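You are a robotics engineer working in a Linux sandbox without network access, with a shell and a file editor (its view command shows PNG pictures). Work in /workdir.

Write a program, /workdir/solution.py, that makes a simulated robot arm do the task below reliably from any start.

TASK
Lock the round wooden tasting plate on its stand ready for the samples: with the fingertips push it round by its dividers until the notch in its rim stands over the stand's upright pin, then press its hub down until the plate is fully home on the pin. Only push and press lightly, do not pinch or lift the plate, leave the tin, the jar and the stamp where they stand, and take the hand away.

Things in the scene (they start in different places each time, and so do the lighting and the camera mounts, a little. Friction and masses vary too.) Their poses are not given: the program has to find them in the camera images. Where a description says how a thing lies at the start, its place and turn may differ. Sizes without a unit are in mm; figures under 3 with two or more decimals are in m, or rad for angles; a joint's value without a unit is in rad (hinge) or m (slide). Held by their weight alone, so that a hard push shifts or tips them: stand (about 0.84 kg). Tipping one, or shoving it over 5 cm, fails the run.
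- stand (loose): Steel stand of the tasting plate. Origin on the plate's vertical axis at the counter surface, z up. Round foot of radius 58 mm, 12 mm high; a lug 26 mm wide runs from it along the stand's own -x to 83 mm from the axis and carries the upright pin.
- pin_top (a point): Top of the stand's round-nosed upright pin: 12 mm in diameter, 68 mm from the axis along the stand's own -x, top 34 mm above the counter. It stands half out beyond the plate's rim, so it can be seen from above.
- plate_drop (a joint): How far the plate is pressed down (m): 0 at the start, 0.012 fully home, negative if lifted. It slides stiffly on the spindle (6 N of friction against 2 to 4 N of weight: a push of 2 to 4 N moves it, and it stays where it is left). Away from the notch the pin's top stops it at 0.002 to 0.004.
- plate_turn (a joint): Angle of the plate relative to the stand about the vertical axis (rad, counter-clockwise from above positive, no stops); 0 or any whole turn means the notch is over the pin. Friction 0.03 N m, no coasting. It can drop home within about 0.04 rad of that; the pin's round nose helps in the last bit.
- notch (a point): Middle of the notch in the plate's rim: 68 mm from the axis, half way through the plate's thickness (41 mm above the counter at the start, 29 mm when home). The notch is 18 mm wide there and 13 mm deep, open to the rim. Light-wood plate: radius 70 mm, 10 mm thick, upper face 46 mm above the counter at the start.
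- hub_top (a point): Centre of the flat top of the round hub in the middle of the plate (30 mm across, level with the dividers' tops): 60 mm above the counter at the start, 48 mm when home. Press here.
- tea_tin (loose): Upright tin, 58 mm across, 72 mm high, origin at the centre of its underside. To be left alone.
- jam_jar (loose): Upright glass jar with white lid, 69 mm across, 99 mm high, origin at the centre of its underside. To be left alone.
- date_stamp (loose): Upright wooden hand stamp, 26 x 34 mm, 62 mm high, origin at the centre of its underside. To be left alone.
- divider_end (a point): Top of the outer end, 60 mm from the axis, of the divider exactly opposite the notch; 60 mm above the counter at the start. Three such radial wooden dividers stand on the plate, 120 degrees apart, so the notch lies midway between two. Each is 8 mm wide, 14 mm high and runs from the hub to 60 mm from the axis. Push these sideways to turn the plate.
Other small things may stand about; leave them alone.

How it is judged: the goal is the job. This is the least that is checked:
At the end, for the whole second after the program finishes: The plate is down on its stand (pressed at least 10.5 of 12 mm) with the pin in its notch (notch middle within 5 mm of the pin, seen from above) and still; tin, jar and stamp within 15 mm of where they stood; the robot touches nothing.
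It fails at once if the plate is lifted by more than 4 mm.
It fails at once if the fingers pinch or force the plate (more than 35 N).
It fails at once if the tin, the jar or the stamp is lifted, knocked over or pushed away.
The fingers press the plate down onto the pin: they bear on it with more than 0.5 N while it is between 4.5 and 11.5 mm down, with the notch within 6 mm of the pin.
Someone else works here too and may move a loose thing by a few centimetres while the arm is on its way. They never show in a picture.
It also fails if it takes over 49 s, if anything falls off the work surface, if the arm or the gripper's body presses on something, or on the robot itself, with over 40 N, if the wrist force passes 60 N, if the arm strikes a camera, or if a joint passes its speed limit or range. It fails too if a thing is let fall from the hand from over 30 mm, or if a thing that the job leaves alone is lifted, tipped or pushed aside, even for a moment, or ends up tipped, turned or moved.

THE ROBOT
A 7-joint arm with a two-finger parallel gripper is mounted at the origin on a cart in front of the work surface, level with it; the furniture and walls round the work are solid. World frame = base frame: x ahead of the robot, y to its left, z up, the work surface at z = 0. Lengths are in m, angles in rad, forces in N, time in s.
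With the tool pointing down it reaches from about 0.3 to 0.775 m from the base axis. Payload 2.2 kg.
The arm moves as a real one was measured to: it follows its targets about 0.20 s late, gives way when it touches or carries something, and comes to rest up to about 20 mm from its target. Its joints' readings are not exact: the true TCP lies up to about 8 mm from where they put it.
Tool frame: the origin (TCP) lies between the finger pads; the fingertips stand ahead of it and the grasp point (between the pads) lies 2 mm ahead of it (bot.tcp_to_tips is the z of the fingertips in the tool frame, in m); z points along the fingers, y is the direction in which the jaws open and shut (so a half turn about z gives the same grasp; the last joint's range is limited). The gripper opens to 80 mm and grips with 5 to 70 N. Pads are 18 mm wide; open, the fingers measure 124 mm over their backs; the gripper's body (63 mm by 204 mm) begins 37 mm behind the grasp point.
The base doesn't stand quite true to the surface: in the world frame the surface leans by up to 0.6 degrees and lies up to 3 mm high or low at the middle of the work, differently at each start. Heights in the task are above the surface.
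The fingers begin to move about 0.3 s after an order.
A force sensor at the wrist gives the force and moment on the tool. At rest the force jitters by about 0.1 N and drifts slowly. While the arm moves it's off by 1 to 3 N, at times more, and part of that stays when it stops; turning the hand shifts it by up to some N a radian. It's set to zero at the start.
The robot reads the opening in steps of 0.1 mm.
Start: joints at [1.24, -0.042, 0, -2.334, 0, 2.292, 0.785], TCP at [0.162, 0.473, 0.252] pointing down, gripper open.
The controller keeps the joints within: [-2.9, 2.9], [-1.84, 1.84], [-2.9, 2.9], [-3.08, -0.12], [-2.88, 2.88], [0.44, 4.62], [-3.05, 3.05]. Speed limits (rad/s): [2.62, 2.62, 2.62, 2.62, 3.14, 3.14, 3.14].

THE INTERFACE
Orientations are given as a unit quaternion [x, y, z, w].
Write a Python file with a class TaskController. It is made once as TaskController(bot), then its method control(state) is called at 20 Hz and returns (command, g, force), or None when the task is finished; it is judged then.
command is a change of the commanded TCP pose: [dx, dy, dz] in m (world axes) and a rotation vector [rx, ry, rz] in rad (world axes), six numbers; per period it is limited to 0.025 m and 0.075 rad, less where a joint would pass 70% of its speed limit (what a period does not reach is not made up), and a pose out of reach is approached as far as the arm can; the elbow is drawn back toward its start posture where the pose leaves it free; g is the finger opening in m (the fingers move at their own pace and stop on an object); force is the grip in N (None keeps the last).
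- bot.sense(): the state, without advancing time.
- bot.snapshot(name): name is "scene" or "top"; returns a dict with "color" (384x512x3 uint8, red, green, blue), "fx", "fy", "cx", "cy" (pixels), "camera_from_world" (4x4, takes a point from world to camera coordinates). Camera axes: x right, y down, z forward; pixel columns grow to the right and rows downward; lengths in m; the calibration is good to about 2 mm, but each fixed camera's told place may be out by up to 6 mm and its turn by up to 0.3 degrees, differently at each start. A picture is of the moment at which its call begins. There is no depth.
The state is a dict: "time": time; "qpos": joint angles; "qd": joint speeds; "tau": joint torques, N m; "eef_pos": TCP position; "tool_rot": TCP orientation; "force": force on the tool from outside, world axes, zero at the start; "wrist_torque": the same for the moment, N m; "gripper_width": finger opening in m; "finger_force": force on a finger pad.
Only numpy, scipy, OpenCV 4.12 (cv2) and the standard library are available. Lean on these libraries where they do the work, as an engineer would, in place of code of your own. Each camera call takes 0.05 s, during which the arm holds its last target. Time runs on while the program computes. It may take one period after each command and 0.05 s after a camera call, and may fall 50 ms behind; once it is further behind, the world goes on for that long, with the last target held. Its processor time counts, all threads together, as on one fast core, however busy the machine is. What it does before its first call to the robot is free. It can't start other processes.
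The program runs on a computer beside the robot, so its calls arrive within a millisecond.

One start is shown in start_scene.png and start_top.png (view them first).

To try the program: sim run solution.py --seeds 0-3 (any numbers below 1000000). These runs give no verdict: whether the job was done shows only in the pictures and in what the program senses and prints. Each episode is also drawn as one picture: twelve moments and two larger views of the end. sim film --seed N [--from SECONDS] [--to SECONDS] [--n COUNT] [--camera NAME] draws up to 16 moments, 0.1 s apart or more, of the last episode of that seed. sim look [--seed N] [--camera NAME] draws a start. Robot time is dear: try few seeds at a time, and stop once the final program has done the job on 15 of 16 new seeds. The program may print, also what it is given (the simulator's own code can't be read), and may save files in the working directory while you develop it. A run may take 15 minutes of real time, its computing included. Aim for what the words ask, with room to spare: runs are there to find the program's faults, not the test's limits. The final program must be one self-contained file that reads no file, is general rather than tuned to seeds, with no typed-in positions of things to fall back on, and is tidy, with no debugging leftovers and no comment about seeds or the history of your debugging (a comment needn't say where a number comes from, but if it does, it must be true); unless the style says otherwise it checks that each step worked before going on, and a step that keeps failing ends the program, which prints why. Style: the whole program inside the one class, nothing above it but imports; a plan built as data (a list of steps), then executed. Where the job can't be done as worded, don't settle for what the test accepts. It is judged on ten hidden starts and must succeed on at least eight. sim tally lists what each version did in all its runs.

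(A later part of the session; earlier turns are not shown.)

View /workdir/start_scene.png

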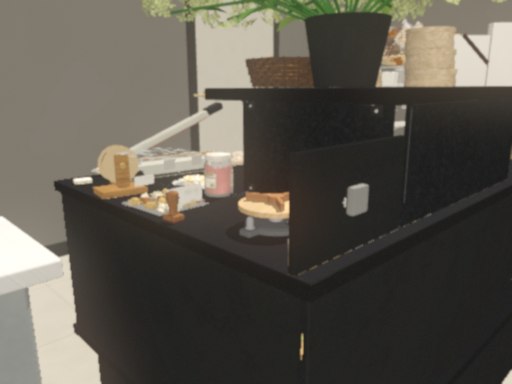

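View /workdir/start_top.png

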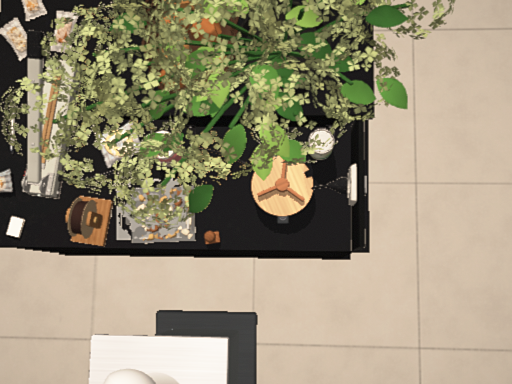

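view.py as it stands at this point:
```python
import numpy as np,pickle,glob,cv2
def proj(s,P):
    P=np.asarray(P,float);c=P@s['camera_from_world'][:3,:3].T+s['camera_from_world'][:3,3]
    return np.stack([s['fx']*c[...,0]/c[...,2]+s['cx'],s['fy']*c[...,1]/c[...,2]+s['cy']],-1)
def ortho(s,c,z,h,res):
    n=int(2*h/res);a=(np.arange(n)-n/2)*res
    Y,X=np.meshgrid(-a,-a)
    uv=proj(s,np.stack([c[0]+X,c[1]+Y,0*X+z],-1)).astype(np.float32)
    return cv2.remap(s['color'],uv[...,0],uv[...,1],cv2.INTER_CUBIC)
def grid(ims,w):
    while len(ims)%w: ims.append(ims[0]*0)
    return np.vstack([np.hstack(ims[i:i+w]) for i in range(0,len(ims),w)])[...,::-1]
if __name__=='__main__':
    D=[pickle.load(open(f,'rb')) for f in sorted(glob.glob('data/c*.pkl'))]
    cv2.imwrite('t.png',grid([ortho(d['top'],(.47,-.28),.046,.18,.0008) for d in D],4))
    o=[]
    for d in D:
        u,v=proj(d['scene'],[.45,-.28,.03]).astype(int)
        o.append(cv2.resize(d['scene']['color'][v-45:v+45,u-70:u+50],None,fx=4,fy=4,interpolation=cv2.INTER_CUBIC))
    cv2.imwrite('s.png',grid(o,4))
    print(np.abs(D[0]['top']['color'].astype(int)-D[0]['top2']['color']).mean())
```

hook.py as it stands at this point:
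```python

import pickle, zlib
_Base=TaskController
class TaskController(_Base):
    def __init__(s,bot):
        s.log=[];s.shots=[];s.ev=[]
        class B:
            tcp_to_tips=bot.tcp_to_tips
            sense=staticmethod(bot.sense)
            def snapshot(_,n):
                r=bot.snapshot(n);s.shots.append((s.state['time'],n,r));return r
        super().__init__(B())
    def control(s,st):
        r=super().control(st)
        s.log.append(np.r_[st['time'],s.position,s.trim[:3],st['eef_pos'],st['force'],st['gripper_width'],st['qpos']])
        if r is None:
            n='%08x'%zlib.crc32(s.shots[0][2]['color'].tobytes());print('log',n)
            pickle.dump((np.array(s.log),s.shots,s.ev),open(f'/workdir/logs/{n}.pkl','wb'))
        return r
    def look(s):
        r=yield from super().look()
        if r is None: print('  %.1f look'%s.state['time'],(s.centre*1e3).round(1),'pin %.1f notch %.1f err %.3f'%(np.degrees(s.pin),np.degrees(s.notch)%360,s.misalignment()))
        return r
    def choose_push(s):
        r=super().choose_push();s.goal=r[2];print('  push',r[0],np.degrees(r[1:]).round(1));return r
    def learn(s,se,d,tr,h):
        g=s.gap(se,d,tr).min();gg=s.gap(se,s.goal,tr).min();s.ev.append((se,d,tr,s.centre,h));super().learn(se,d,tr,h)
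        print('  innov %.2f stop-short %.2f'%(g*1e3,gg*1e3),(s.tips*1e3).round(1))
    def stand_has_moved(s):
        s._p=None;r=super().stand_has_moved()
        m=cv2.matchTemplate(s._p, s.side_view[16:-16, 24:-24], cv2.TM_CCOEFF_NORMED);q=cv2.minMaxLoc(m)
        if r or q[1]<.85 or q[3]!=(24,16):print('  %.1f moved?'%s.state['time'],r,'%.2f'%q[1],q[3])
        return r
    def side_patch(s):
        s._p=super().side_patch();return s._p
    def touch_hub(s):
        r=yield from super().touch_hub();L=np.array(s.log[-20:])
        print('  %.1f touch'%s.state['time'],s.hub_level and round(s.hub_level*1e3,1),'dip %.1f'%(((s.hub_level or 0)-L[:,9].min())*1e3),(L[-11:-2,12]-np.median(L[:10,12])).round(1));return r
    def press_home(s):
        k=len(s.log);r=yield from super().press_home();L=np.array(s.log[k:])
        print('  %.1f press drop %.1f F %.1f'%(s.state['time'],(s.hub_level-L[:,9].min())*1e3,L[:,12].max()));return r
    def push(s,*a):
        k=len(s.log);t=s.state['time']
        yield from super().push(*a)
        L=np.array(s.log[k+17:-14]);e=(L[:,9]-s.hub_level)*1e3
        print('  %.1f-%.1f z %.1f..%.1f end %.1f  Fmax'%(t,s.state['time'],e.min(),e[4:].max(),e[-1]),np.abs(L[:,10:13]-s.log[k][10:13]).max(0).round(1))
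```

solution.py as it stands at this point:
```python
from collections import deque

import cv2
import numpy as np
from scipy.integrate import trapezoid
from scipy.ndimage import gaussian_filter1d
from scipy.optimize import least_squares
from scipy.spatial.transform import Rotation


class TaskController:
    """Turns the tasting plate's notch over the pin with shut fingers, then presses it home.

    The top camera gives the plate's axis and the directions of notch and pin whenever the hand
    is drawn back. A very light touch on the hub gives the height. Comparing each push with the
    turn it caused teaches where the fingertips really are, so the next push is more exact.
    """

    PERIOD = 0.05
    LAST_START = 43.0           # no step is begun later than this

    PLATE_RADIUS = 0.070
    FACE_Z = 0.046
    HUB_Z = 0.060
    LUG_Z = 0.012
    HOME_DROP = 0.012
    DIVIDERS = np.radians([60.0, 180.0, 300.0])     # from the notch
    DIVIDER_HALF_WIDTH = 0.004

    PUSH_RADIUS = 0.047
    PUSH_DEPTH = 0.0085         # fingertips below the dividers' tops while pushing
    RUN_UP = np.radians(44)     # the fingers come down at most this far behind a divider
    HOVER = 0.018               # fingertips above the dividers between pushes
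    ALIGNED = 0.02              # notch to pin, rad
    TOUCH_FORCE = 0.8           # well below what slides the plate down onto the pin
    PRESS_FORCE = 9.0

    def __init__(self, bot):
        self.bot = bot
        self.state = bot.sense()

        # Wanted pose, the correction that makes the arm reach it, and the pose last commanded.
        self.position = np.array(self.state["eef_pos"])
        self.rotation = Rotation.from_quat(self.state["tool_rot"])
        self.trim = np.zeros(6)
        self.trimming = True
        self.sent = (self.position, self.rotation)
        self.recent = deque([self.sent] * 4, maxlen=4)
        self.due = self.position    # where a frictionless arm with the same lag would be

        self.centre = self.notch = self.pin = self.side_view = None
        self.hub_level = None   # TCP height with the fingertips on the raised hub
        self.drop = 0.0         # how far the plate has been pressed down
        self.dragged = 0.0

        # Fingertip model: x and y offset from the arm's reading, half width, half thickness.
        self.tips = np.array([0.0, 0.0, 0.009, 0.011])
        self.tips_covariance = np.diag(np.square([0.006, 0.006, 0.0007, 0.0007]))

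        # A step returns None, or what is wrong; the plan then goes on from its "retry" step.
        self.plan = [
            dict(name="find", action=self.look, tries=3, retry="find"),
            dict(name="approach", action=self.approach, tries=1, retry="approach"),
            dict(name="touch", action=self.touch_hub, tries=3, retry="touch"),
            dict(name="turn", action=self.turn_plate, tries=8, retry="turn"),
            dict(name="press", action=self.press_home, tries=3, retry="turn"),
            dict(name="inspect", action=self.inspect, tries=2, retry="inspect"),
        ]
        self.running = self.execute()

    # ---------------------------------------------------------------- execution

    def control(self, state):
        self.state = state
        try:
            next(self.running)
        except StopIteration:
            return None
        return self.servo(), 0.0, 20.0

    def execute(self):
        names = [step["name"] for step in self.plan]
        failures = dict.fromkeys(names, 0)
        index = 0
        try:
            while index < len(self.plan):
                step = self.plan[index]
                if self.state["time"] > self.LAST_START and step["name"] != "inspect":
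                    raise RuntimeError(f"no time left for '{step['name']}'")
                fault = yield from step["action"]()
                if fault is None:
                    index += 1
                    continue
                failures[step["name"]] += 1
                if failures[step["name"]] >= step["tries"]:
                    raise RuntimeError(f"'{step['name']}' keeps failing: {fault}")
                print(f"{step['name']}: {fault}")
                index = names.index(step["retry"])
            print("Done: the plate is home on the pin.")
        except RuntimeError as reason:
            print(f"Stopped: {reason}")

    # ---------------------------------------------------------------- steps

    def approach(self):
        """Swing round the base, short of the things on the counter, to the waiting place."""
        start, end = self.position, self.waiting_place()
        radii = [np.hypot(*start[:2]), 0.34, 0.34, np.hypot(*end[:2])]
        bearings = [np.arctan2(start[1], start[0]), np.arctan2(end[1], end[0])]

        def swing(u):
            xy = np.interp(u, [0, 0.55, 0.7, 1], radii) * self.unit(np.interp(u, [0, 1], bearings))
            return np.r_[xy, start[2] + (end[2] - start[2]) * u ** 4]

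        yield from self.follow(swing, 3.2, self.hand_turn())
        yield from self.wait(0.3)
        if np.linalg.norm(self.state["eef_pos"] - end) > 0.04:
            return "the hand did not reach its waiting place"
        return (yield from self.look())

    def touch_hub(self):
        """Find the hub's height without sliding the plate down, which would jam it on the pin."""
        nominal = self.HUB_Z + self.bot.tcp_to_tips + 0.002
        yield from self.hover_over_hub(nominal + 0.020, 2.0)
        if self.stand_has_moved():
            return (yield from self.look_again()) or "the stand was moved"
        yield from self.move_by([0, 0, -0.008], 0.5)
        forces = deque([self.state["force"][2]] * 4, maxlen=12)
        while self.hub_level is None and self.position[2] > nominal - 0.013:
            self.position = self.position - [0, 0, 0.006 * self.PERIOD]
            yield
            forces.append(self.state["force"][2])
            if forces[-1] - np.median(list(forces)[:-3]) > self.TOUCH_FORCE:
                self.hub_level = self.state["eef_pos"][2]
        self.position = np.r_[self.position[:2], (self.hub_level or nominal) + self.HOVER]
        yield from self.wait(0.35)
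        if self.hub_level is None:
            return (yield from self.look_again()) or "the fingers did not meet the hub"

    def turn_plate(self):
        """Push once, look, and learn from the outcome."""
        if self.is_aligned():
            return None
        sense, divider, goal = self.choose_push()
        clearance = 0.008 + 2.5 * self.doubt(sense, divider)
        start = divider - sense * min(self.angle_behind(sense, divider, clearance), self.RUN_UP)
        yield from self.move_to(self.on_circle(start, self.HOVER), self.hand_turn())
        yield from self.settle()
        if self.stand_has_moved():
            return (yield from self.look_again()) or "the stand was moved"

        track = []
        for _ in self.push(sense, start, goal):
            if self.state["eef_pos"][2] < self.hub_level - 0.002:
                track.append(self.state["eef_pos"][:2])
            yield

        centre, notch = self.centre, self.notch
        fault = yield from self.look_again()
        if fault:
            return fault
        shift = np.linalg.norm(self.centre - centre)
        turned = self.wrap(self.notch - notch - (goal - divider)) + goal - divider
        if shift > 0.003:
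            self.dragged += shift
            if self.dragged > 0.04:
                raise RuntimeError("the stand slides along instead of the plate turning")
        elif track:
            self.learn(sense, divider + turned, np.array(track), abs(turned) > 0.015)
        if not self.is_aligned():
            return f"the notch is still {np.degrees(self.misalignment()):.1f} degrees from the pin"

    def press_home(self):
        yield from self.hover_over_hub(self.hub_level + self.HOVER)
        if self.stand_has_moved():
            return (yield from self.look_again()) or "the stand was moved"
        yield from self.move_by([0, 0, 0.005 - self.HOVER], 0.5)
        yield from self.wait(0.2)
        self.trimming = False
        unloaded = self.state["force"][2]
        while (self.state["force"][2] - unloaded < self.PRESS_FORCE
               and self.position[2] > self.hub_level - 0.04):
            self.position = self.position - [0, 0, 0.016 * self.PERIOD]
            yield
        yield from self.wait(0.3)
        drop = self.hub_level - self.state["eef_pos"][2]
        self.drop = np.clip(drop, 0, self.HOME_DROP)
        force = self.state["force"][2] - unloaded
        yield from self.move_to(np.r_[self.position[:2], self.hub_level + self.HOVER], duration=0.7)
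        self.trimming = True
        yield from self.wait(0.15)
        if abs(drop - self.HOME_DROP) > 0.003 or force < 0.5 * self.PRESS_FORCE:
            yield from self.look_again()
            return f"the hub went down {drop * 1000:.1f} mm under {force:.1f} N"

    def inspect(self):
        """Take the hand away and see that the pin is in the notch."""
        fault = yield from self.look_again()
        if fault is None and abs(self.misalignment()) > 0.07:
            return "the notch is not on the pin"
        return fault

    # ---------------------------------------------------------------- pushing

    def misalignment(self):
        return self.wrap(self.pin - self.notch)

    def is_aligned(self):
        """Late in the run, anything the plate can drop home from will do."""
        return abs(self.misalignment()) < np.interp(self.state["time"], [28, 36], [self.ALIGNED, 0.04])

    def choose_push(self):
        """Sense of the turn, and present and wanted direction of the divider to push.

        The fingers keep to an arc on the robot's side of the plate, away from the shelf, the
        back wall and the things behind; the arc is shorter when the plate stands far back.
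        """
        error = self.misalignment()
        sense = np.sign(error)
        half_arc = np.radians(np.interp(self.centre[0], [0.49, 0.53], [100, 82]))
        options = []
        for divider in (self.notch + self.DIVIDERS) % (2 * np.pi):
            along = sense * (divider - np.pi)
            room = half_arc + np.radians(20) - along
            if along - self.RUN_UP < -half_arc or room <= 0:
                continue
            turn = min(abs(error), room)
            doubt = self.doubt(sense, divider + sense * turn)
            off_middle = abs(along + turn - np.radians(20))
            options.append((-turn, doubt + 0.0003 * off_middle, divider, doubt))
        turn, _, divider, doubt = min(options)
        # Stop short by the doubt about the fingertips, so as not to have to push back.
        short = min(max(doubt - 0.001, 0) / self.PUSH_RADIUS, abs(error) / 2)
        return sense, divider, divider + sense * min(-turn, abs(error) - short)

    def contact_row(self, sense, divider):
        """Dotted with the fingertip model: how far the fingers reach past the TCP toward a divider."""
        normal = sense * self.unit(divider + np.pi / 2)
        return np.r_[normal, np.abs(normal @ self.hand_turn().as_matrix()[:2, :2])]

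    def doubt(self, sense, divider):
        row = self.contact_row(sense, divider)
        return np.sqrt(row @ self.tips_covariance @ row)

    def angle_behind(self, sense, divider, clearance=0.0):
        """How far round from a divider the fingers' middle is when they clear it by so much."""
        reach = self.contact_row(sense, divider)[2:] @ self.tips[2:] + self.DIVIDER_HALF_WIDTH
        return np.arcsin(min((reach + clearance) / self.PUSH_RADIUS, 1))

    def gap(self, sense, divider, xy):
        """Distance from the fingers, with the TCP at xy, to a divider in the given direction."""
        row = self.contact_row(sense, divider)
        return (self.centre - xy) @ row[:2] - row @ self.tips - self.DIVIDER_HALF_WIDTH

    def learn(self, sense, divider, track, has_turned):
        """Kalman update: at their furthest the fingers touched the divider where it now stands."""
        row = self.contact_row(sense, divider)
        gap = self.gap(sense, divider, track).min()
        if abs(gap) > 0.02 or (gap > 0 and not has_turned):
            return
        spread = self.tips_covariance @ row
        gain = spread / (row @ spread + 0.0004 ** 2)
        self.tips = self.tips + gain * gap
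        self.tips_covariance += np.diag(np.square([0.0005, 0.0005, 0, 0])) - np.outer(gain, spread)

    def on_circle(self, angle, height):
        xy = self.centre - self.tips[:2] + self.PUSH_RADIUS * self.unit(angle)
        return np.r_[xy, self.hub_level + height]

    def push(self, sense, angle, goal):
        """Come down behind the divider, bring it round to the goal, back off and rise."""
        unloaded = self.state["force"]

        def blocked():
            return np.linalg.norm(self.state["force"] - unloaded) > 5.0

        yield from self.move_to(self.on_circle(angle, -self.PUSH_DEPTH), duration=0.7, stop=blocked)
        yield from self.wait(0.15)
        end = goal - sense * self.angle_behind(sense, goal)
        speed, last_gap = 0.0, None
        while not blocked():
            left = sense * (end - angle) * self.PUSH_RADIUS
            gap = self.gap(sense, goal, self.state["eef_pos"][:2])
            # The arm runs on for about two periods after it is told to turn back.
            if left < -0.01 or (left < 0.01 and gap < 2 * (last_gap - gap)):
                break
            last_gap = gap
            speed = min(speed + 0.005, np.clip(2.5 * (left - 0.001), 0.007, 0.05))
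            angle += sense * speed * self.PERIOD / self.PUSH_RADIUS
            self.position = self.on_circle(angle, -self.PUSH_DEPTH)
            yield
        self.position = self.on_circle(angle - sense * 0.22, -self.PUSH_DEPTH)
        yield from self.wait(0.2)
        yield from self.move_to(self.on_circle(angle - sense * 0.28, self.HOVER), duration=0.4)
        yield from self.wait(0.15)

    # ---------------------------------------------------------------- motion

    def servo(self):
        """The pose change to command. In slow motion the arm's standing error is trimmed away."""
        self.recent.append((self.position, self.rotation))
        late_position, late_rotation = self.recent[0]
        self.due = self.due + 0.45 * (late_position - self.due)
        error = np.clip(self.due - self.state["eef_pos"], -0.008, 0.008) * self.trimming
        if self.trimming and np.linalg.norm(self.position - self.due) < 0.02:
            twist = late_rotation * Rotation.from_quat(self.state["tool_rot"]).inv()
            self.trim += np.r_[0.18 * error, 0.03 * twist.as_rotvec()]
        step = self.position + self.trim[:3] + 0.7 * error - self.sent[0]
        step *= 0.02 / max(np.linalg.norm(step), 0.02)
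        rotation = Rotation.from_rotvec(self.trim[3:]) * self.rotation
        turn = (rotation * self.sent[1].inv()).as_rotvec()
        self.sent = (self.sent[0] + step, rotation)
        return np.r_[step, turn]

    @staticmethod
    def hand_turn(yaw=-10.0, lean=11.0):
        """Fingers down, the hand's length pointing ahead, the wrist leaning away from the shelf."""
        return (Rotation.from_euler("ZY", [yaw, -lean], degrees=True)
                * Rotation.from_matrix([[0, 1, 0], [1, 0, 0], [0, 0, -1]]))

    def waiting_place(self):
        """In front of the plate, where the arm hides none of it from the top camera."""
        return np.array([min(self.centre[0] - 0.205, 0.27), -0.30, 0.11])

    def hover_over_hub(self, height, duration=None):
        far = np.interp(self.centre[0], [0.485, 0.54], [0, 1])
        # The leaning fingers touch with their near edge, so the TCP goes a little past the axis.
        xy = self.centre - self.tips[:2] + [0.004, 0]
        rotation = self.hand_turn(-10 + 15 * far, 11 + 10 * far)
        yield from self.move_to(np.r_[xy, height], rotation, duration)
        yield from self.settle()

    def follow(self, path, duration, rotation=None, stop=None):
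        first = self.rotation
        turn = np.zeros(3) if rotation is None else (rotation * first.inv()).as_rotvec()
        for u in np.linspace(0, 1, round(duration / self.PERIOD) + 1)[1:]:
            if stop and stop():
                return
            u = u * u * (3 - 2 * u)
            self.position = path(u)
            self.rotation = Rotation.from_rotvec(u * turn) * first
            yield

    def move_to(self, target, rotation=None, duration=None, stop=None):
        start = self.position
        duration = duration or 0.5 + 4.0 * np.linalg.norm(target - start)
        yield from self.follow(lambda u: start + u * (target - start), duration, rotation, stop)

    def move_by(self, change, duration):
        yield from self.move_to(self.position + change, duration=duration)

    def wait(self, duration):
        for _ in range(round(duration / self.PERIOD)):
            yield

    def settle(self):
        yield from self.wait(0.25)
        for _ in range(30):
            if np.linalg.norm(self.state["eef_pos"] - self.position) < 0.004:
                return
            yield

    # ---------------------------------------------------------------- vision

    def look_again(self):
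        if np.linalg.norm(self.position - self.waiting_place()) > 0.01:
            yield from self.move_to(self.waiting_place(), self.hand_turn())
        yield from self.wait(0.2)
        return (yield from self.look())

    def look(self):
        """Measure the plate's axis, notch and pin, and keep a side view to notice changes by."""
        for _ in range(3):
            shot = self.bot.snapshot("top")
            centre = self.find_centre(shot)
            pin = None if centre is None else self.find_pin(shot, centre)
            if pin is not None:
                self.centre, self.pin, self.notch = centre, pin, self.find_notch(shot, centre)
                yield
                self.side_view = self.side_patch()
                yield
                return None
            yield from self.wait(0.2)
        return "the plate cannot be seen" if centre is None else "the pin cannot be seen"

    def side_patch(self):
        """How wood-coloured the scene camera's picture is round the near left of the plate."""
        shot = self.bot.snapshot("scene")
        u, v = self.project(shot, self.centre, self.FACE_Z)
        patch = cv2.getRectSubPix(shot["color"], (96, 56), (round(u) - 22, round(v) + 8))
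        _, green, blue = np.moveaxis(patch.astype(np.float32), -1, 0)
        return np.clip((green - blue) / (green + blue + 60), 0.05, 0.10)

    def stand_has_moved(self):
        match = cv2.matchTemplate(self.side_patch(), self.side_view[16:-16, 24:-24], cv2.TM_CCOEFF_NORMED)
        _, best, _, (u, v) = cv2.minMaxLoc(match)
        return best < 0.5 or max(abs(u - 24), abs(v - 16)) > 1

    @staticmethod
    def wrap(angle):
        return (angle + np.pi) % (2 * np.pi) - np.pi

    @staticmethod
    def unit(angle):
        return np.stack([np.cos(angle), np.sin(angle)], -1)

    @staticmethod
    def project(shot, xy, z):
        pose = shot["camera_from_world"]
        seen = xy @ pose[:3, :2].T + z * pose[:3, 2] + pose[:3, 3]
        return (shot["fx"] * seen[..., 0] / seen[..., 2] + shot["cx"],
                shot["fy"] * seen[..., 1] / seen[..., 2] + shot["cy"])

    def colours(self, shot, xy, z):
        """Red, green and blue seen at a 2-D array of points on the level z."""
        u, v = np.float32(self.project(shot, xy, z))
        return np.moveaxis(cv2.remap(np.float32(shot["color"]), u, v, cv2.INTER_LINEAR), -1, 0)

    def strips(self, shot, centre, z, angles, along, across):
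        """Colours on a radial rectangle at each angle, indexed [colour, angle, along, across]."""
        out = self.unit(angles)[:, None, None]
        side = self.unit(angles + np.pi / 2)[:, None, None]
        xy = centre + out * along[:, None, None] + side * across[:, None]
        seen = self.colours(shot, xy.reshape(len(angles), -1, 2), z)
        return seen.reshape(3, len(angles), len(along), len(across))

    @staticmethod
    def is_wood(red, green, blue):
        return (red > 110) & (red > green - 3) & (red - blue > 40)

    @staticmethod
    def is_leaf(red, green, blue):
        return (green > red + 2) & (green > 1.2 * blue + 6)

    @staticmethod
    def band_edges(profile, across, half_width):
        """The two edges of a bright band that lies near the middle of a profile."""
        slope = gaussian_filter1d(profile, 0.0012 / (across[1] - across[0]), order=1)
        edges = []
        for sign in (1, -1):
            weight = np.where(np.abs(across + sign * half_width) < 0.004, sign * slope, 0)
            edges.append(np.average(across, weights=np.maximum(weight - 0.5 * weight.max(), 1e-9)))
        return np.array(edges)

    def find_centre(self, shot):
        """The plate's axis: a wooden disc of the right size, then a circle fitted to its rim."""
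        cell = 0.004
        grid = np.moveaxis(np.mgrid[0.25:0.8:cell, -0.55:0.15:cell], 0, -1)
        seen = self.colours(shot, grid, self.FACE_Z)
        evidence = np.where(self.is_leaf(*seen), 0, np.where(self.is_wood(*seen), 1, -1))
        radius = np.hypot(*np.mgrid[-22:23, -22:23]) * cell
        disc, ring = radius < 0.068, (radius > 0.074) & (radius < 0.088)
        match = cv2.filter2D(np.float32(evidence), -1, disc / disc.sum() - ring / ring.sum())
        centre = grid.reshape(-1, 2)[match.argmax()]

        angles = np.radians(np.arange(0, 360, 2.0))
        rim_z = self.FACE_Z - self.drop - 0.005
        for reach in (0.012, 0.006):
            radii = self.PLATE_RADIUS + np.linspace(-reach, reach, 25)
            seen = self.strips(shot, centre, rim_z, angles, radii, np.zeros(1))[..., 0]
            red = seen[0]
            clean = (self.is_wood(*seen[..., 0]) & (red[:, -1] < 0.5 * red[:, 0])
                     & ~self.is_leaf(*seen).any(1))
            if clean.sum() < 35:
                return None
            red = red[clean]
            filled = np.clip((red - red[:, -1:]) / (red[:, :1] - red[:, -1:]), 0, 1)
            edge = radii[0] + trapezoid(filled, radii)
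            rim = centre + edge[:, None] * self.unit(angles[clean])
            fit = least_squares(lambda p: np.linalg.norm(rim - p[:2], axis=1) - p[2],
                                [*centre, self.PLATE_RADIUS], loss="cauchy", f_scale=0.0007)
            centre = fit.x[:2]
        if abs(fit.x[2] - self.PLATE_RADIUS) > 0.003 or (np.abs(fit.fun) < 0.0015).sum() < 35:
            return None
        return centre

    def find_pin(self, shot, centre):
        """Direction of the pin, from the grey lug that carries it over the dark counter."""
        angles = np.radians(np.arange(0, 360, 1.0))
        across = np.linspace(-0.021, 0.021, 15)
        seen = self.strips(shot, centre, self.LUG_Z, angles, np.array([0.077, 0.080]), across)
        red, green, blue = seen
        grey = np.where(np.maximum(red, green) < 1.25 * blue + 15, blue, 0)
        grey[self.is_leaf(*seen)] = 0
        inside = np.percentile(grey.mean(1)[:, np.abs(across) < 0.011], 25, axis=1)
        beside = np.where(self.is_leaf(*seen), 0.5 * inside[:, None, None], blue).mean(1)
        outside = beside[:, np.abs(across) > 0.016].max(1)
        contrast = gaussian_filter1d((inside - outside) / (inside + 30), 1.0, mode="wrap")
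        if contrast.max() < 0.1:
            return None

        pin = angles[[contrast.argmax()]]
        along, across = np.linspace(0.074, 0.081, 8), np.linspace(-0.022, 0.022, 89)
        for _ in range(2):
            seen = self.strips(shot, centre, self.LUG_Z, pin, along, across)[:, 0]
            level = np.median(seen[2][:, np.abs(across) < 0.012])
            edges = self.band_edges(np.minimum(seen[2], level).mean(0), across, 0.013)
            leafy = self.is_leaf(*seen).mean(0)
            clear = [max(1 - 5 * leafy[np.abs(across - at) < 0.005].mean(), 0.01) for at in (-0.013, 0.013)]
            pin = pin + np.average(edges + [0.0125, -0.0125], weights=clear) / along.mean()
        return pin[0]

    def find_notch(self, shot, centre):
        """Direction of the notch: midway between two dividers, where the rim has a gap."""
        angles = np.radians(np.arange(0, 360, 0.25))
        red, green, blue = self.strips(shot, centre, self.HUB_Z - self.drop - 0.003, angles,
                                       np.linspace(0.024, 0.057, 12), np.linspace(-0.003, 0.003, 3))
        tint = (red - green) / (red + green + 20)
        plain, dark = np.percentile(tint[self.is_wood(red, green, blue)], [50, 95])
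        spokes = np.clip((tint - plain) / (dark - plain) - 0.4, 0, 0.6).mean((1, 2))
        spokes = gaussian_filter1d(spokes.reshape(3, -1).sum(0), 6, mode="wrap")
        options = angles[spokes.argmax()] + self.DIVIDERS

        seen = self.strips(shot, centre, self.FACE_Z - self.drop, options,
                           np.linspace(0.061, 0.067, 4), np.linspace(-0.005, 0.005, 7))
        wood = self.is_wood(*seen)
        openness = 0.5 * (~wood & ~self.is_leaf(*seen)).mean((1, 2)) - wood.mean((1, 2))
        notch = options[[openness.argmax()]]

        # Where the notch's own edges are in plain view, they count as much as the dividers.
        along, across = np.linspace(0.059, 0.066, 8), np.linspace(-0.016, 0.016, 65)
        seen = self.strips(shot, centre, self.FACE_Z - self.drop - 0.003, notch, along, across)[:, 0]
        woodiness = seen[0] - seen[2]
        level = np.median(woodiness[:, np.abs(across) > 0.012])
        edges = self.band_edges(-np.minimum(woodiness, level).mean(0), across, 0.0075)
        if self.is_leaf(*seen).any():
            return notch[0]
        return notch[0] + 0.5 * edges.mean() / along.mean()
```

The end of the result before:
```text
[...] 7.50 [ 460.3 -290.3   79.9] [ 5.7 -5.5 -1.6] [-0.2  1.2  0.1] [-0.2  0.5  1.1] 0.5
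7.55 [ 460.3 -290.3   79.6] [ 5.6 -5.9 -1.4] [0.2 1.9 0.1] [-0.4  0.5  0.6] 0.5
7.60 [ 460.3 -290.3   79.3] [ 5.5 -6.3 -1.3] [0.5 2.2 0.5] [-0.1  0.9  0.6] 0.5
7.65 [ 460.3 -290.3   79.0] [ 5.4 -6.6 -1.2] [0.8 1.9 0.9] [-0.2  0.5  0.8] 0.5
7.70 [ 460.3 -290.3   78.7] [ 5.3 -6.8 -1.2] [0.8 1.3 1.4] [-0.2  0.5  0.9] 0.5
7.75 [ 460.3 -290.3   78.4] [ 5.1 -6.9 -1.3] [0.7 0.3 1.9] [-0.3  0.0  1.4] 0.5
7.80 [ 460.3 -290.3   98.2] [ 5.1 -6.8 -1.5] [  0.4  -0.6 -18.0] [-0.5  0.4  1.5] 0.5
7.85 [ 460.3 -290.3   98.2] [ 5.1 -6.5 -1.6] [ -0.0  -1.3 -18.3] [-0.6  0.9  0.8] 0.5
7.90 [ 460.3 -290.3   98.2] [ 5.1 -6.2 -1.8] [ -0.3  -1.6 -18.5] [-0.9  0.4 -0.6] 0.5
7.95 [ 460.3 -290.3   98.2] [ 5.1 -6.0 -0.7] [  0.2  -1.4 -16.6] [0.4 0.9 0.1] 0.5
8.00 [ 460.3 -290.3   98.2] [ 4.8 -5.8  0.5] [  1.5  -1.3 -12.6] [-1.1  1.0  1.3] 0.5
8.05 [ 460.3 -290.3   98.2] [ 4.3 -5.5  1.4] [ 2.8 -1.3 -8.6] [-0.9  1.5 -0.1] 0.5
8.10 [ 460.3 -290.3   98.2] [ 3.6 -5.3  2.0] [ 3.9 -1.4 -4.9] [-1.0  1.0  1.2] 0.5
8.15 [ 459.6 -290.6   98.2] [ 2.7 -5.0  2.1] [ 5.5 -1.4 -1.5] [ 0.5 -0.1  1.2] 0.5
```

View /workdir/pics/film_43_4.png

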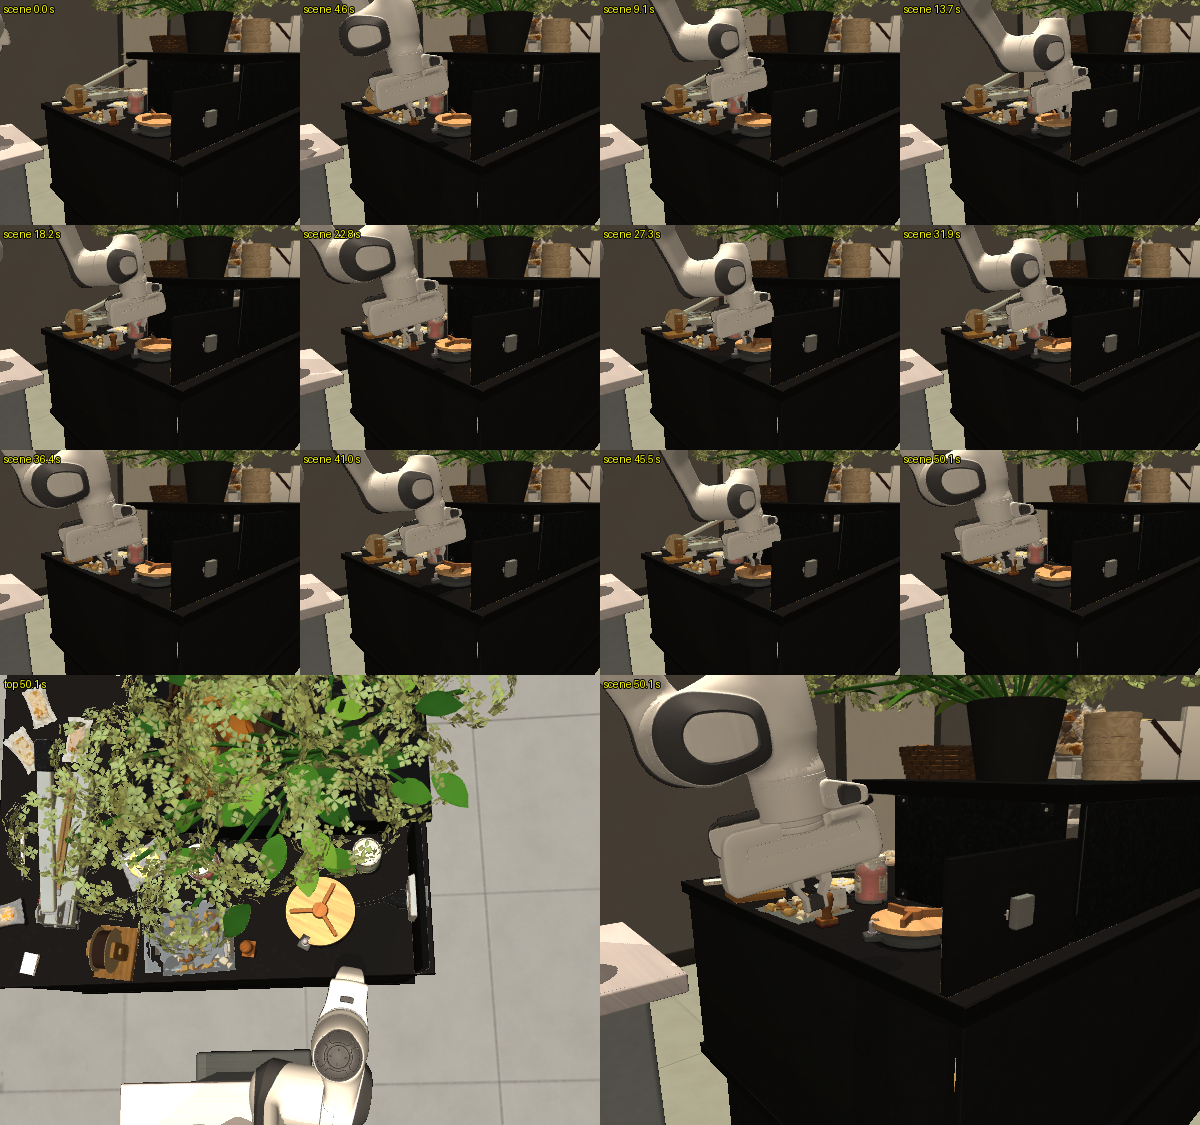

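```bash
cd /workdir; cat > fit.py <<'E'
import pickle,glob,sys,numpy as np,solution
from scipy.optimize import least_squares
np.set_printoptions(suppress=True,linewidth=200,precision=2,floatmode='fixed')
V=solution.TaskController.__new__(solution.TaskController)
R=[]
for f in sorted(glob.glob('logs/????????*.pkl')):
    L,S,E=pickle.load(open(f,'rb'));r=[]
    for se,d,tr,c,h in E:
        row=V.contact_row(se,d);tr=tr[np.linalg.norm(tr-tr[-1],axis=1)<.02]
        y=((c-tr)@row[:2]).min()-.004
        if h and abs(y)<.035:r.append((row,y,se,np.degrees(d)))
    if len(r)>1:R.append((f,r))
def res(p):
    o=[]
    for i,(f,r) in enumerate(R):
        o+=[(y*1e3-row@np.r_[p[3+2*i:5+2*i],p[:2]]-p[2])/.4 for row,y,_,_ in r]
    return np.r_[o,p[3:]/6,(p[0]-9)/3,(p[1]-11)/3,p[2]/float(sys.argv[1])]
q=least_squares(res,np.zeros(3+2*len(R)),loss='soft_l1');print(q.x[:3],np.sqrt(np.diag(np.linalg.inv(q.jac.T@q.jac)))[:3],q.cost);k=0
for i,(f,r) in enumerate(R):
    print(f,q.x[3+2*i:5+2*i],' | '.join('%+d %3.0f %5.2f'%(se,d,q.fun[k+j]*.4) for j,(_,_,se,d) in enumerate(r)));k+=len(r)
E
python3 fit.py 0.01; python3 fit.py 5
```

```text
[ 8.00 14.85  0.00] [0.53 0.69 0.01] 3.694297192553902
logs/005ea153.pkl [5.57 6.37] +1 314  0.02 | +1 228 -0.08 | +1 233  0.08
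logs/76facf1d.pkl [3.99 4.17] +1 306  0.02 | +1 201 -0.05 | +1 207  0.05
logs/d75f052b.pkl [-4.56 -0.36] -1 154  0.08 | -1 145 -0.09
logs/de0fe161.pkl [ 2.31 -4.92] -1 132 -0.14 | -1 124  0.17 | +1 127  0.03
logs/e67a4863.pkl [-5.55  5.24] +1 301 -0.04 | +1 193  0.08 | +1 216 -0.22 | -1  84  0.10 | +1 210  0.03
[ 7.15 13.46  1.55] [1.28 2.00 2.13] 3.4341319361026708
logs/005ea153.pkl [5.56 6.28] +1 314  0.02 | +1 228 -0.08 | +1 233  0.08
logs/76facf1d.pkl [3.94 4.25] +1 306  0.01 | +1 201 -0.09 | +1 207  0.08
logs/d75f052b.pkl [-4.05 -0.99] -1 154  0.07 | -1 145 -0.08
logs/de0fe161.pkl [ 2.52 -5.21] -1 132 -0.15 | -1 124  0.17 | +1 127  0.02
logs/e67a4863.pkl [-5.59  5.35] +1 301 -0.03 | +1 193 -0.05 | +1 216 -0.10 | -1  84  0.02 | +1 210  0.11
```

```bash
cd /workdir; cat > pinchk.py <<'E'
from view import *
import solution
from scipy.ndimage import gaussian_filter1d as G
V=solution.TaskController.__new__(solution.TaskController);V.drop=0;o=[];E=[]
for f in sorted(glob.glob('data/*.pkl')):
    d=pickle.load(open(f,'rb'));s=d['top'];c=V.find_centre(s);p=V.find_pin(s,c);sc=d['scene']
    P=lambda a:proj(sc,[*(c+.068*V.unit(a)),.024]);up=P(p);us=proj(sc,[*c,.014])
    B=sc['color'][...,2].astype(np.float32);B=np.where(sc['color'][...,0]>1.25*B+8,40,B).astype(np.float32)
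    def find(uv,hw,h,win):
        x=np.arange(-22,22,.1);best=None
        for dv in np.arange(-5,5.1,.5):
            U,W=np.meshgrid(uv[0]+x,uv[1]+dv+np.linspace(-h,h,5));pr=cv2.remap(B,np.float32(U),np.float32(W),1).mean(0);g=G(pr,5,order=1);k=int(hw*10)
            m=np.minimum(np.roll(g,k),-np.roll(g,-k))*.5+(np.roll(g,k)-np.roll(g,-k))*.5;m[abs(x)>win]=-9
            if best is None or m.max()>best[0]:best=(m.max(),x[m.argmax()])
        return best
    a=find(up,3.2,2,9);b=find(us+[a[1],0],6.5,.5,4);sens=(P(p+.01)-P(p-.01))[0]/.02
    if b[0]>.8 and sens>17:E.append((np.degrees(p),sens,-b[1]/sens))
E=np.array(sorted(E));print(E.round(3),E[:,2].mean(),E[:,2].std())
E
python3 pinchk.py
```

```text
[[ 1.68653e+02  1.77650e+01 -3.90000e-02]
 [ 1.70918e+02  1.80950e+01 -2.80000e-02]
 [ 1.73366e+02  2.04420e+01  2.00000e-02]
 [ 1.77855e+02  2.40950e+01 -4.60000e-02]
 [ 1.77979e+02  2.52110e+01 -3.60000e-02]
 [ 1.79903e+02  2.28000e+01 -2.60000e-02]
 [ 1.80724e+02  2.25980e+01 -2.20000e-02]
 [ 1.81830e+02  2.62940e+01 -0.00000e+00]
 [ 1.82390e+02  2.92940e+01 -3.40000e-02]
 [ 1.83688e+02  2.49060e+01 -1.20000e-02]
 [ 1.85634e+02  3.01010e+01  1.30000e-02]
 [ 1.85825e+02  2.86440e+01 -2.80000e-02]
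 [ 1.88356e+02  2.45080e+01 -2.00000e-02]
 [ 1.88915e+02  2.89520e+01  7.00000e-03]
 [ 1.90454e+02  3.00880e+01 -3.30000e-02]
 [ 1.90545e+02  2.72490e+01 -8.10000e-02]
 [ 1.90794e+02  3.12730e+01  6.00000e-03]
 [ 1.94721e+02  2.85090e+01  7.00000e-03]
 [ 1.97356e+02  3.03240e+01 -7.00000e-03]
 [ 2.05936e+02  3.62320e+01 -1.90000e-02]
 [ 2.07611e+02  3.89810e+01  3.80000e-02]
 [ 2.28950e+02  3.91470e+01  3.00000e-03]] -0.015319111715826826 0.02560633587420346
```

```bash
cd /workdir; python3 - <<'E'
s=open('solution.py').read()
def rep(a,b):
    global s
    assert s.count(a)==1,a
    s=s.replace(a,b)
def between(a,b,new):
    global s
    i=s.index(a);j=s.index(b,i);s=s[:i]+new+s[j:]
between("    PUSH_RADIUS = ","    def __init__",'''    PUSH_RADIUS = 0.047
    PUSH_DEPTH = 0.0095         # fingertips below the dividers' tops while pushing
    ENTRY_DEPTH = 0.0065        # shallower at first, because the arm sags as it sets off
    RUN_UP = np.radians(55)     # the fingers come down at most this far behind a divider
    HOVER = 0.018               # fingertips above the dividers between pushes
    LEAN = 10.0                 # degrees; keeps the wrist clear of the shelf
    TOUCH_FORCE = 0.75          # well below what slides the plate down onto the pin
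    PRESS_FORCE = 9.0

''')
rep('''        self.recent = deque([self.sent] * 4, maxlen=4)
        self.due = self.position    # where a frictionless arm with the same lag would be
''','''        self.recent = deque([self.sent] * 4, maxlen=4)
        self.due = self.position    # where an arm with the same lag but no friction would be
''')
between('        error = np.clip(self.due','        step *= 0.02','''        if self.trimming and np.linalg.norm(self.position - self.due) < 0.018:
            twist = late_rotation * Rotation.from_quat(self.state["tool_rot"]).inv()
            self.trim += np.r_[0.11 * (self.due - self.state["eef_pos"]), 0.03 * twist.as_rotvec()]
        step = self.position + self.trim[:3] - self.sent[0]
''')
rep("self.hub_level = None   # TCP height with the fingertips on the raised hub","self.hub_top = None     # height of the raised hub, as the arm's joints put it")
rep("[0.0, 0.0, 0.009, 0.011]","[0.0, 0.0, 0.008, 0.0148]")
rep("[0.006, 0.006, 0.0007, 0.0007]","[0.0055, 0.0055, 0.0004, 0.0004]")
between("    def touch_hub","    def inspect",'''    def touch_hub(self):
        """Find the hub's height without sliding the plate down, which would jam it on the pin."""
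        self.hub_top = None
        yield from self.hover_over_hub(self.HUB_Z + 0.020, 1.9)
        if self.stand_has_moved():
            return (yield from self.look_again()) or "the stand was moved"
        yield from self.move_to(self.at_height(self.HUB_Z + 0.012), duration=0.4)
        forces = deque([self.state["force"][2]] * 5, maxlen=14)
        while self.hub_top is None and self.tip_height() > self.HUB_Z - 0.012:
            self.position = self.position - [0, 0, 0.0065 * self.PERIOD]
            yield
            forces.append(self.state["force"][2])
            if min(forces[-2], forces[-1]) - np.median(list(forces)[:-4]) > self.TOUCH_FORCE:
                self.hub_top = self.tip_height()
        self.position = self.at_height((self.hub_top or self.HUB_Z) + self.HOVER)
        yield from self.wait(0.3)
        if self.hub_top is None:
            return (yield from self.look_again()) or "the fingers did not meet the hub"

    def turn_plate(self):
        """Push once, look, and learn from the outcome."""
        if self.is_aligned():
            return None
        sense, divider, goal = self.choose_push()
        doubt = self.doubt(sense, divider)
        start = divider - sense * min(self.angle_behind(sense, divider, 0.012 + 2 * doubt), self.RUN_UP)
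        wide = min(2 * doubt, 0.007)
        yield from self.move_to(self.on_circle(start, self.HOVER, wide), self.hand_turn())
        yield from self.settle()
        if self.stand_has_moved():
            return (yield from self.look_again()) or "the stand was moved"

        track = []
        for _ in self.push(sense, start, goal, wide):
            if self.tip_height() < self.hub_top - 0.004:
                track.append(self.state["eef_pos"][:2])
            yield

        centre, notch = self.centre, self.notch
        fault = yield from self.look_again()
        if fault:
            return fault
        shift = np.linalg.norm(self.centre - centre)
        turned = self.wrap(self.notch - notch - (goal - divider)) + goal - divider
        if shift > 0.003:
            self.dragged += shift
            if self.dragged > 0.04:
                raise RuntimeError("the stand slides along instead of the plate turning")
        elif abs(turned - (goal - divider)) > 0.5 or not track:
            print("turn: the fingers lost the divider, so the hub's height is measured again")
            if (yield from self.touch_hub()):
                raise RuntimeError("the fingers lost the divider and cannot find the hub")
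        else:
            self.learn(sense, divider + turned, np.array(track[-20:]), abs(turned) > 0.015)
        if not self.is_aligned():
            return f"the notch is still {np.degrees(self.misalignment()):.1f} degrees from the pin"

    def press_home(self):
        """Bear on the hub until it stops, and check how far it went."""
        yield from self.hover_over_hub(self.hub_top + self.HOVER)
        if self.stand_has_moved():
            return (yield from self.look_again()) or "the stand was moved"
        yield from self.move_to(self.at_height(self.hub_top + 0.005), duration=0.45)
        yield from self.wait(0.1)
        self.trimming = False
        unloaded = self.state["force"][2]
        floor = self.at_height(self.hub_top - 0.04)[2]
        while self.state["force"][2] - unloaded < self.PRESS_FORCE and self.position[2] > floor:
            self.position = self.position - [0, 0, 0.016 * self.PERIOD]
            yield
        yield from self.wait(0.3)
        drop = self.hub_top - self.tip_height()
        force = self.state["force"][2] - unloaded
        self.drop = np.clip(drop, 0, self.HOME_DROP)
        yield from self.move_to(self.at_height(self.hub_top + self.HOVER), duration=0.6)
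        self.trimming = True
        yield from self.wait(0.15)
        if drop < self.HOME_DROP - 0.002 or force < 0.6 * self.PRESS_FORCE:
            fault = yield from self.look_again()
            return fault or f"the hub went down {drop * 1000:.1f} mm under {force:.1f} N"

''')
between('        """Late in the run','    def choose_push','''        """Aim at half the plate's play; with no time for another push, rely on the pin's nose."""
        allowed = np.interp(self.state["time"], [28, 33, 34.5], [0.02, 0.03, 0.07])
        return abs(self.misalignment()) < allowed

''')
rep("[100, 82]","[100, 85]")
rep('''        if abs(gap) > 0.02 or (gap > 0 and not has_turned):''','''        if gap > 0 and not has_turned:''')
rep("[0.0005, 0.0005, 0, 0]","[0.0003, 0.0003, 0, 0]")
between("    def on_circle","    # ---------------------------------------------------------------- motion",'''    def on_circle(self, angle, height, wide=0.0):
        """TCP position for the fingertips on the pushing circle, so high above the dividers."""
        xy = self.centre - self.tips[:2] + (self.PUSH_RADIUS + wide) * self.unit(angle)
        return np.r_[xy, self.hub_top + height + self.tip_reach(self.hand_turn())]

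    def push(self, sense, angle, goal, wide):
        """Come down behind the divider, bring it round to the goal, back off and rise."""
        unloaded = self.state["force"]

        def blocked():
            return np.linalg.norm(self.state["force"] - unloaded) > 5.0

        yield from self.move_to(self.on_circle(angle, -self.ENTRY_DEPTH, wide), duration=0.7, stop=blocked)
        yield from self.wait(0.15)
        end = goal - sense * self.angle_behind(sense, goal)
        speed, begun, last_gap = 0.0, 0.0, np.inf
        while not blocked():
            left = sense * (end - angle) * self.PUSH_RADIUS
            gap = self.gap(sense, goal, self.state["eef_pos"][:2])
            # The arm runs on for about two periods after it is told to turn back.
            if left < -0.01 or (left < 0.01 and gap < min(2 * (last_gap - gap), 0.001)):
                break
            last_gap = gap
            speed = min(speed + 0.005, np.clip(2.2 * (left - 0.001), 0.007, 0.05))
            angle += sense * speed * self.PERIOD / self.PUSH_RADIUS
            begun += self.PERIOD
            depth = np.interp(begun, [0.5, 1.0], [self.ENTRY_DEPTH, self.PUSH_DEPTH])
            self.position = self.on_circle(angle, -depth, np.interp(begun, [0, 0.8], [wide, 0]))
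            yield
        self.position = np.r_[self.on_circle(angle - sense * 0.22, 0)[:2], self.position[2]]
        yield from self.wait(0.2)
        yield from self.move_to(self.on_circle(angle - sense * 0.28, self.HOVER), duration=0.4)
        yield from self.wait(0.15)

''')
between("    @staticmethod\n    def hand_turn","    def waiting_place",'''    def hand_turn(self, far=0.0):
        """Fingers down, the hand's length pointing between the side panel and the jar.

        The wrist leans away from the shelf, and more so as far goes from 0 to 1.
        """
        yaw = np.interp(self.centre[1], [-0.31, -0.18], [0, -20]) * (1 - far) + 5 * far
        return (Rotation.from_euler("ZY", [yaw, -self.LEAN - 11 * far], degrees=True)
                * Rotation.from_matrix([[0, 1, 0], [1, 0, 0], [0, 0, -1]]))

    def tip_reach(self, rotation):
        """How far the lowest edge of the shut fingertips is below the TCP."""
        return np.abs(rotation.as_matrix()[2, 1:]) @ [self.tips[3], self.bot.tcp_to_tips]

    def tip_height(self):
        return self.state["eef_pos"][2] - self.tip_reach(self.rotation)

    def at_height(self, height):
        """The wanted TCP position, raised or lowered to put the fingertips at this height."""
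        return np.r_[self.position[:2], height + self.tip_reach(self.rotation)]

''')
between("        xy = self.centre - self.tips[:2] + [0.004","        yield from self.settle()",'''        xy = self.centre - self.tips[:2] + [0.009 - 0.004 * far, 0]
        rotation = self.hand_turn(far)
        yield from self.move_to(np.r_[xy, height + self.tip_reach(rotation)], rotation, duration)
''')
between("    def move_by","    def wait(","")
open('solution.py','w').write(s)
h=open('hook.py').read()
h=h.replace("s.hub_level and round(s.hub_level*1e3,1),'dip %.1f'%(((s.hub_level or 0)-L[:,9].min())*1e3)","s.hub_top and round(s.hub_top*1e3,1),'dip %.1f'%(((s.hub_top or 0)+s.tip_reach(s.rotation)-L[:,9].min())*1e3)")
h=h.replace("(s.hub_level-L[:,9].min())","(s.hub_top+s.tip_reach(s.rotation)-L[:,9].min())").replace("L[:,9]-s.hub_level","L[:,9]-s.hub_top-s.tip_reach(s.rotation)")
h=h.replace("s.ev.append((se,d,tr,s.centre,h))","s.ev.append((se,d,tr,s.centre,h))")
open('hook.py','w').write(h)
f=open('fit.py').read().replace("row=V.contact_row","V.centre=c;row=V.contact_row");open('fit.py','w').write(f)
E
mkdir -p old; mv logs/????????.pkl old; cat solution.py hook.py > dev.py && sim run dev.py --seeds 1-4
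```

```text
seed 1: ran (44.5 s)
  peaks (forces smoothed over 0.04 s; joint_speed as a share of its limit): {'wrist_N': 9.74, 'joint_speed': 0.47}
  printed:
      0.2 look [ 456.3 -290.3] pin 207.6 notch 335.1 err -2.225
      3.9 look [ 456.3 -290.3] pin 207.6 notch 335.0 err -2.223
      8.7 touch 61.4 dip 0.0 [ 0.1 -0.  -0.3  0.3  1.8  1.5  1.4 -1.5 -1.8]
      push -1.0 [155.  60.]
      9.7-14.5 z -12.5..-5.7 end -9.5  Fmax [1.1 1.9 1.2]
      16.2 look [ 456.3 -290.1] pin 207.5 notch 250.9 err -0.757
      innov -7.80 stop-short -0.04 [-7.3  2.5  8.  14.8]
    turn: the notch is still -43.4 degrees from the pin
      push -1.0 [190.9 152.8]
      17.8-22.0 z -13.7..-8.0 end -8.0  Fmax [1.9 2.3 0.8]
      23.6 look [ 454.  -285.7] pin 204.9 notch 201.7 err 0.056
    turn: the notch is still 3.2 degrees from the pin
      push 1.0 [261.7 264.4]
      25.1-28.4 z -10.0..-7.7 end -10.0  Fmax [1.9 0.8 1.3]
      30.0 look [ 454.  -285.7] pin 204.9 notch 209.9 err -0.087
      innov 3.75 stop-short 0.01 [-3.7 12.2  8.  14.8]
    turn: the notch is still -5.0 degrees from the pin
      push -1.0 [149.9 145.8]
      31.5-35.1 z -10.0..-8.3 end -9.4  Fmax [0.8 1.9 1.4]
      36.6 look [ 454.  -285.7] pin 204.9 notch 205.9 err -0.018
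      innov -0.58 stop-short -0.50 [-3.8 11.6  7.9 14.8]
      41.5 press drop 12.5 F 10.5
      43.2 look [ 454.6 -286.1] pin 204.8 notch 205.8 err -0.018
    Done: the plate is home on the pin.
    log d75f052b
seed 2: ran (41.9 s)
  peaks (forces smoothed over 0.04 s; joint_speed as a share of its limit): {'wrist_N': 10.72, 'joint_speed': 0.44}; upsets: ['stand was moved 19 mm at 4.5 s']
  printed:
      0.2 look [ 450.4 -253.2] pin 170.9 notch 19.1 err 2.650
      3.9 look [ 450.4 -253.2] pin 170.9 notch 19.1 err 2.650
      6.0 moved? True 0.99 (34, 15)
      7.9 look [ 467.1 -262.2] pin 170.8 notch 19.2 err 2.645
      7.9 touch None dip -78.2 [ 0.6  0.8 -0.7 -1.  -0.1 -0.7 -0.3  0.  -0.3]
    touch: the stand was moved
      12.8 touch 60.2 dip 0.0 [-0.   0.1  0.1  0.4  1.6  1.4  1.4 -1.2 -0.5]
      push 1.0 [199.3 300. ]
      13.8-18.9 z -10.8..-5.2 end -9.4  Fmax [2.  2.7 2.4]
      20.6 look [ 467.  -262.8] pin 171.1 notch 132.1 err 0.680
      innov 8.66 stop-short -0.58 [ 6.4  5.7  8.  14.8]
    turn: the notch is still 39.0 degrees from the pin
      push 1.0 [192.1 225.6]
      22.2-26.2 z -10.6..-8.1 end -10.2  Fmax [1.2 1.7 1.2]
      27.7 look [ 466.9 -263. ] pin 171.2 notch 165.1 err 0.106
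      innov -0.49 stop-short -0.11 [ 6.   6.1  8.  14.8]
    turn: the notch is still 6.1 degrees from the pin
      push 1.0 [225.1 231.2]
      29.2-32.5 z -9.9..-8.6 end -9.7  Fmax [0.9 1.6 1.1]
      34.0 look [ 466.9 -263. ] pin 171.1 notch 170.8 err 0.005
      innov -0.26 stop-short -0.01 [ 5.9  6.2  8.  14.8]
      38.9 press drop 12.5 F 10.2
      40.6 look [ 467.2 -263. ] pin 171.2 notch 170.8 err 0.006
    Done: the plate is home on the pin.
    log 005ea153
seed 3: ran (43.1 s)
  peaks (forces smoothed over 0.04 s; joint_speed as a share of its limit): {'wrist_N': 11.07, 'joint_speed': 0.57}; upsets: ['stand was moved 25 mm at 2.4 s']
  printed:
      0.2 look [ 430.2 -288.7] pin 185.8 notch 252.0 err -1.155
      3.9 look [ 417.4 -267.2] pin 186.0 notch 252.3 err -1.157
      9.2 touch 57.9 dip 0.0 [ 0.1 -0.1 -0.2  0.5  2.   1.7  1.9 -1.6 -1.7]
      push -1.0 [192.3 131.5]
      10.2-14.8 z -15.0..-6.9 end -7.3  Fmax [1.6 1.4 1. ]
      16.4 look [ 417.5 -267.3] pin 185.9 notch 192.7 err -0.118
      innov -1.24 stop-short -0.41 [-0.9 -0.8  8.  14.8]
    turn: the notch is still -6.7 degrees from the pin
      push -1.0 [132.7 125.9]
      17.9-21.2 z -11.0..-7.8 end -9.8  Fmax [1.6 1.5 1. ]
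      22.8 look [ 417.4 -267.3] pin 185.9 notch 184.6 err 0.023
      innov 0.78 stop-short -0.12 [ 1.5 -3.1  8.  14.8]
    turn: the notch is still 1.3 degrees from the pin
      push 1.0 [244.6 245.2]
      24.3-27.6 z -10.5..-8.1 end -9.9  Fmax [0.7 0.8 0.7]
      29.2 look [ 417.4 -267.3] pin 185.9 notch 184.6 err 0.023
      innov -0.54 stop-short -0.02 [ 1.1 -2.7  8.  14.8]
    turn: the notch is still 1.3 degrees from the pin
      push 1.0 [244.6 245.9]
      30.7-33.9 z -10.5..-8.2 end -9.9  Fmax [0.5 0.6 1.2]
      35.4 look [ 417.4 -267.3] pin 185.9 notch 184.6 err 0.023
      innov -1.21 stop-short -0.17 [ 0.6 -2.1  8.  14.8]
      40.0 press drop 12.4 F 10.9
      41.8 look [ 417.6 -267.3] pin 185.9 notch 184.6 err 0.022
    Done: the plate is home on the pin.
    log de0fe161
seed 4: ran (38.0 s)
  peaks (forces smoothed over 0.04 s; joint_speed as a share of its limit): {'wrist_N': 11.87, 'joint_speed': 0.51}
  printed:
      0.2 look [ 476.5 -253.8] pin 151.2 notch 0.5 err 2.631
      3.9 look [ 476.5 -253.9] pin 151.2 notch 0.5 err 2.629
      8.2 touch 64.4 dip 0.0 [-0.  -0.1 -0.2  0.   1.8  1.4  1.4 -1.4 -0.9]
      push 1.0 [180.5 300. ]
      9.2-14.5 z -11.3..-5.5 end -8.9  Fmax [1.8 1.5 1.6]
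      16.2 look [ 476.4 -254. ] pin 151.3 notch 117.1 err 0.597
      innov -2.45 stop-short -0.13 [-2.2 -1.1  8.  14.8]
    turn: the notch is still 34.2 degrees from the pin
      push 1.0 [177.1 205.8]
      17.9-21.6 z -10.4..-8.3 end -9.7  Fmax [1.1 1.7 0.8]
      23.2 look [ 476.4 -254. ] pin 151.3 notch 134.8 err 0.288
      innov -6.71 stop-short 0.13 [-5.2  5.   8.  14.8]
    turn: the notch is still 16.5 degrees from the pin
      push 1.0 [194.8 211.3]
      24.8-28.2 z -9.9..-8.7 end -9.9  Fmax [0.9 1.9 0.6]
      29.9 look [ 476.4 -254. ] pin 151.3 notch 151.1 err 0.004
      innov -0.16 stop-short -0.03 [-5.3  5.   8.  14.8]
      34.9 press drop 12.6 F 10.7
      36.7 look [ 477.1 -254.4] pin 151.3 notch 150.9 err 0.007
    Done: the plate is home on the pin.
    log e67a4863
seed 1 drawn, picture: /workdir/pics/film_47_1.png
seed 2 drawn, picture: /workdir/pics/film_47_2.png
seed 3 drawn, picture: /workdir/pics/film_47_3.png
seed 4 drawn, picture: /workdir/pics/film_47_4.png
4 run
```

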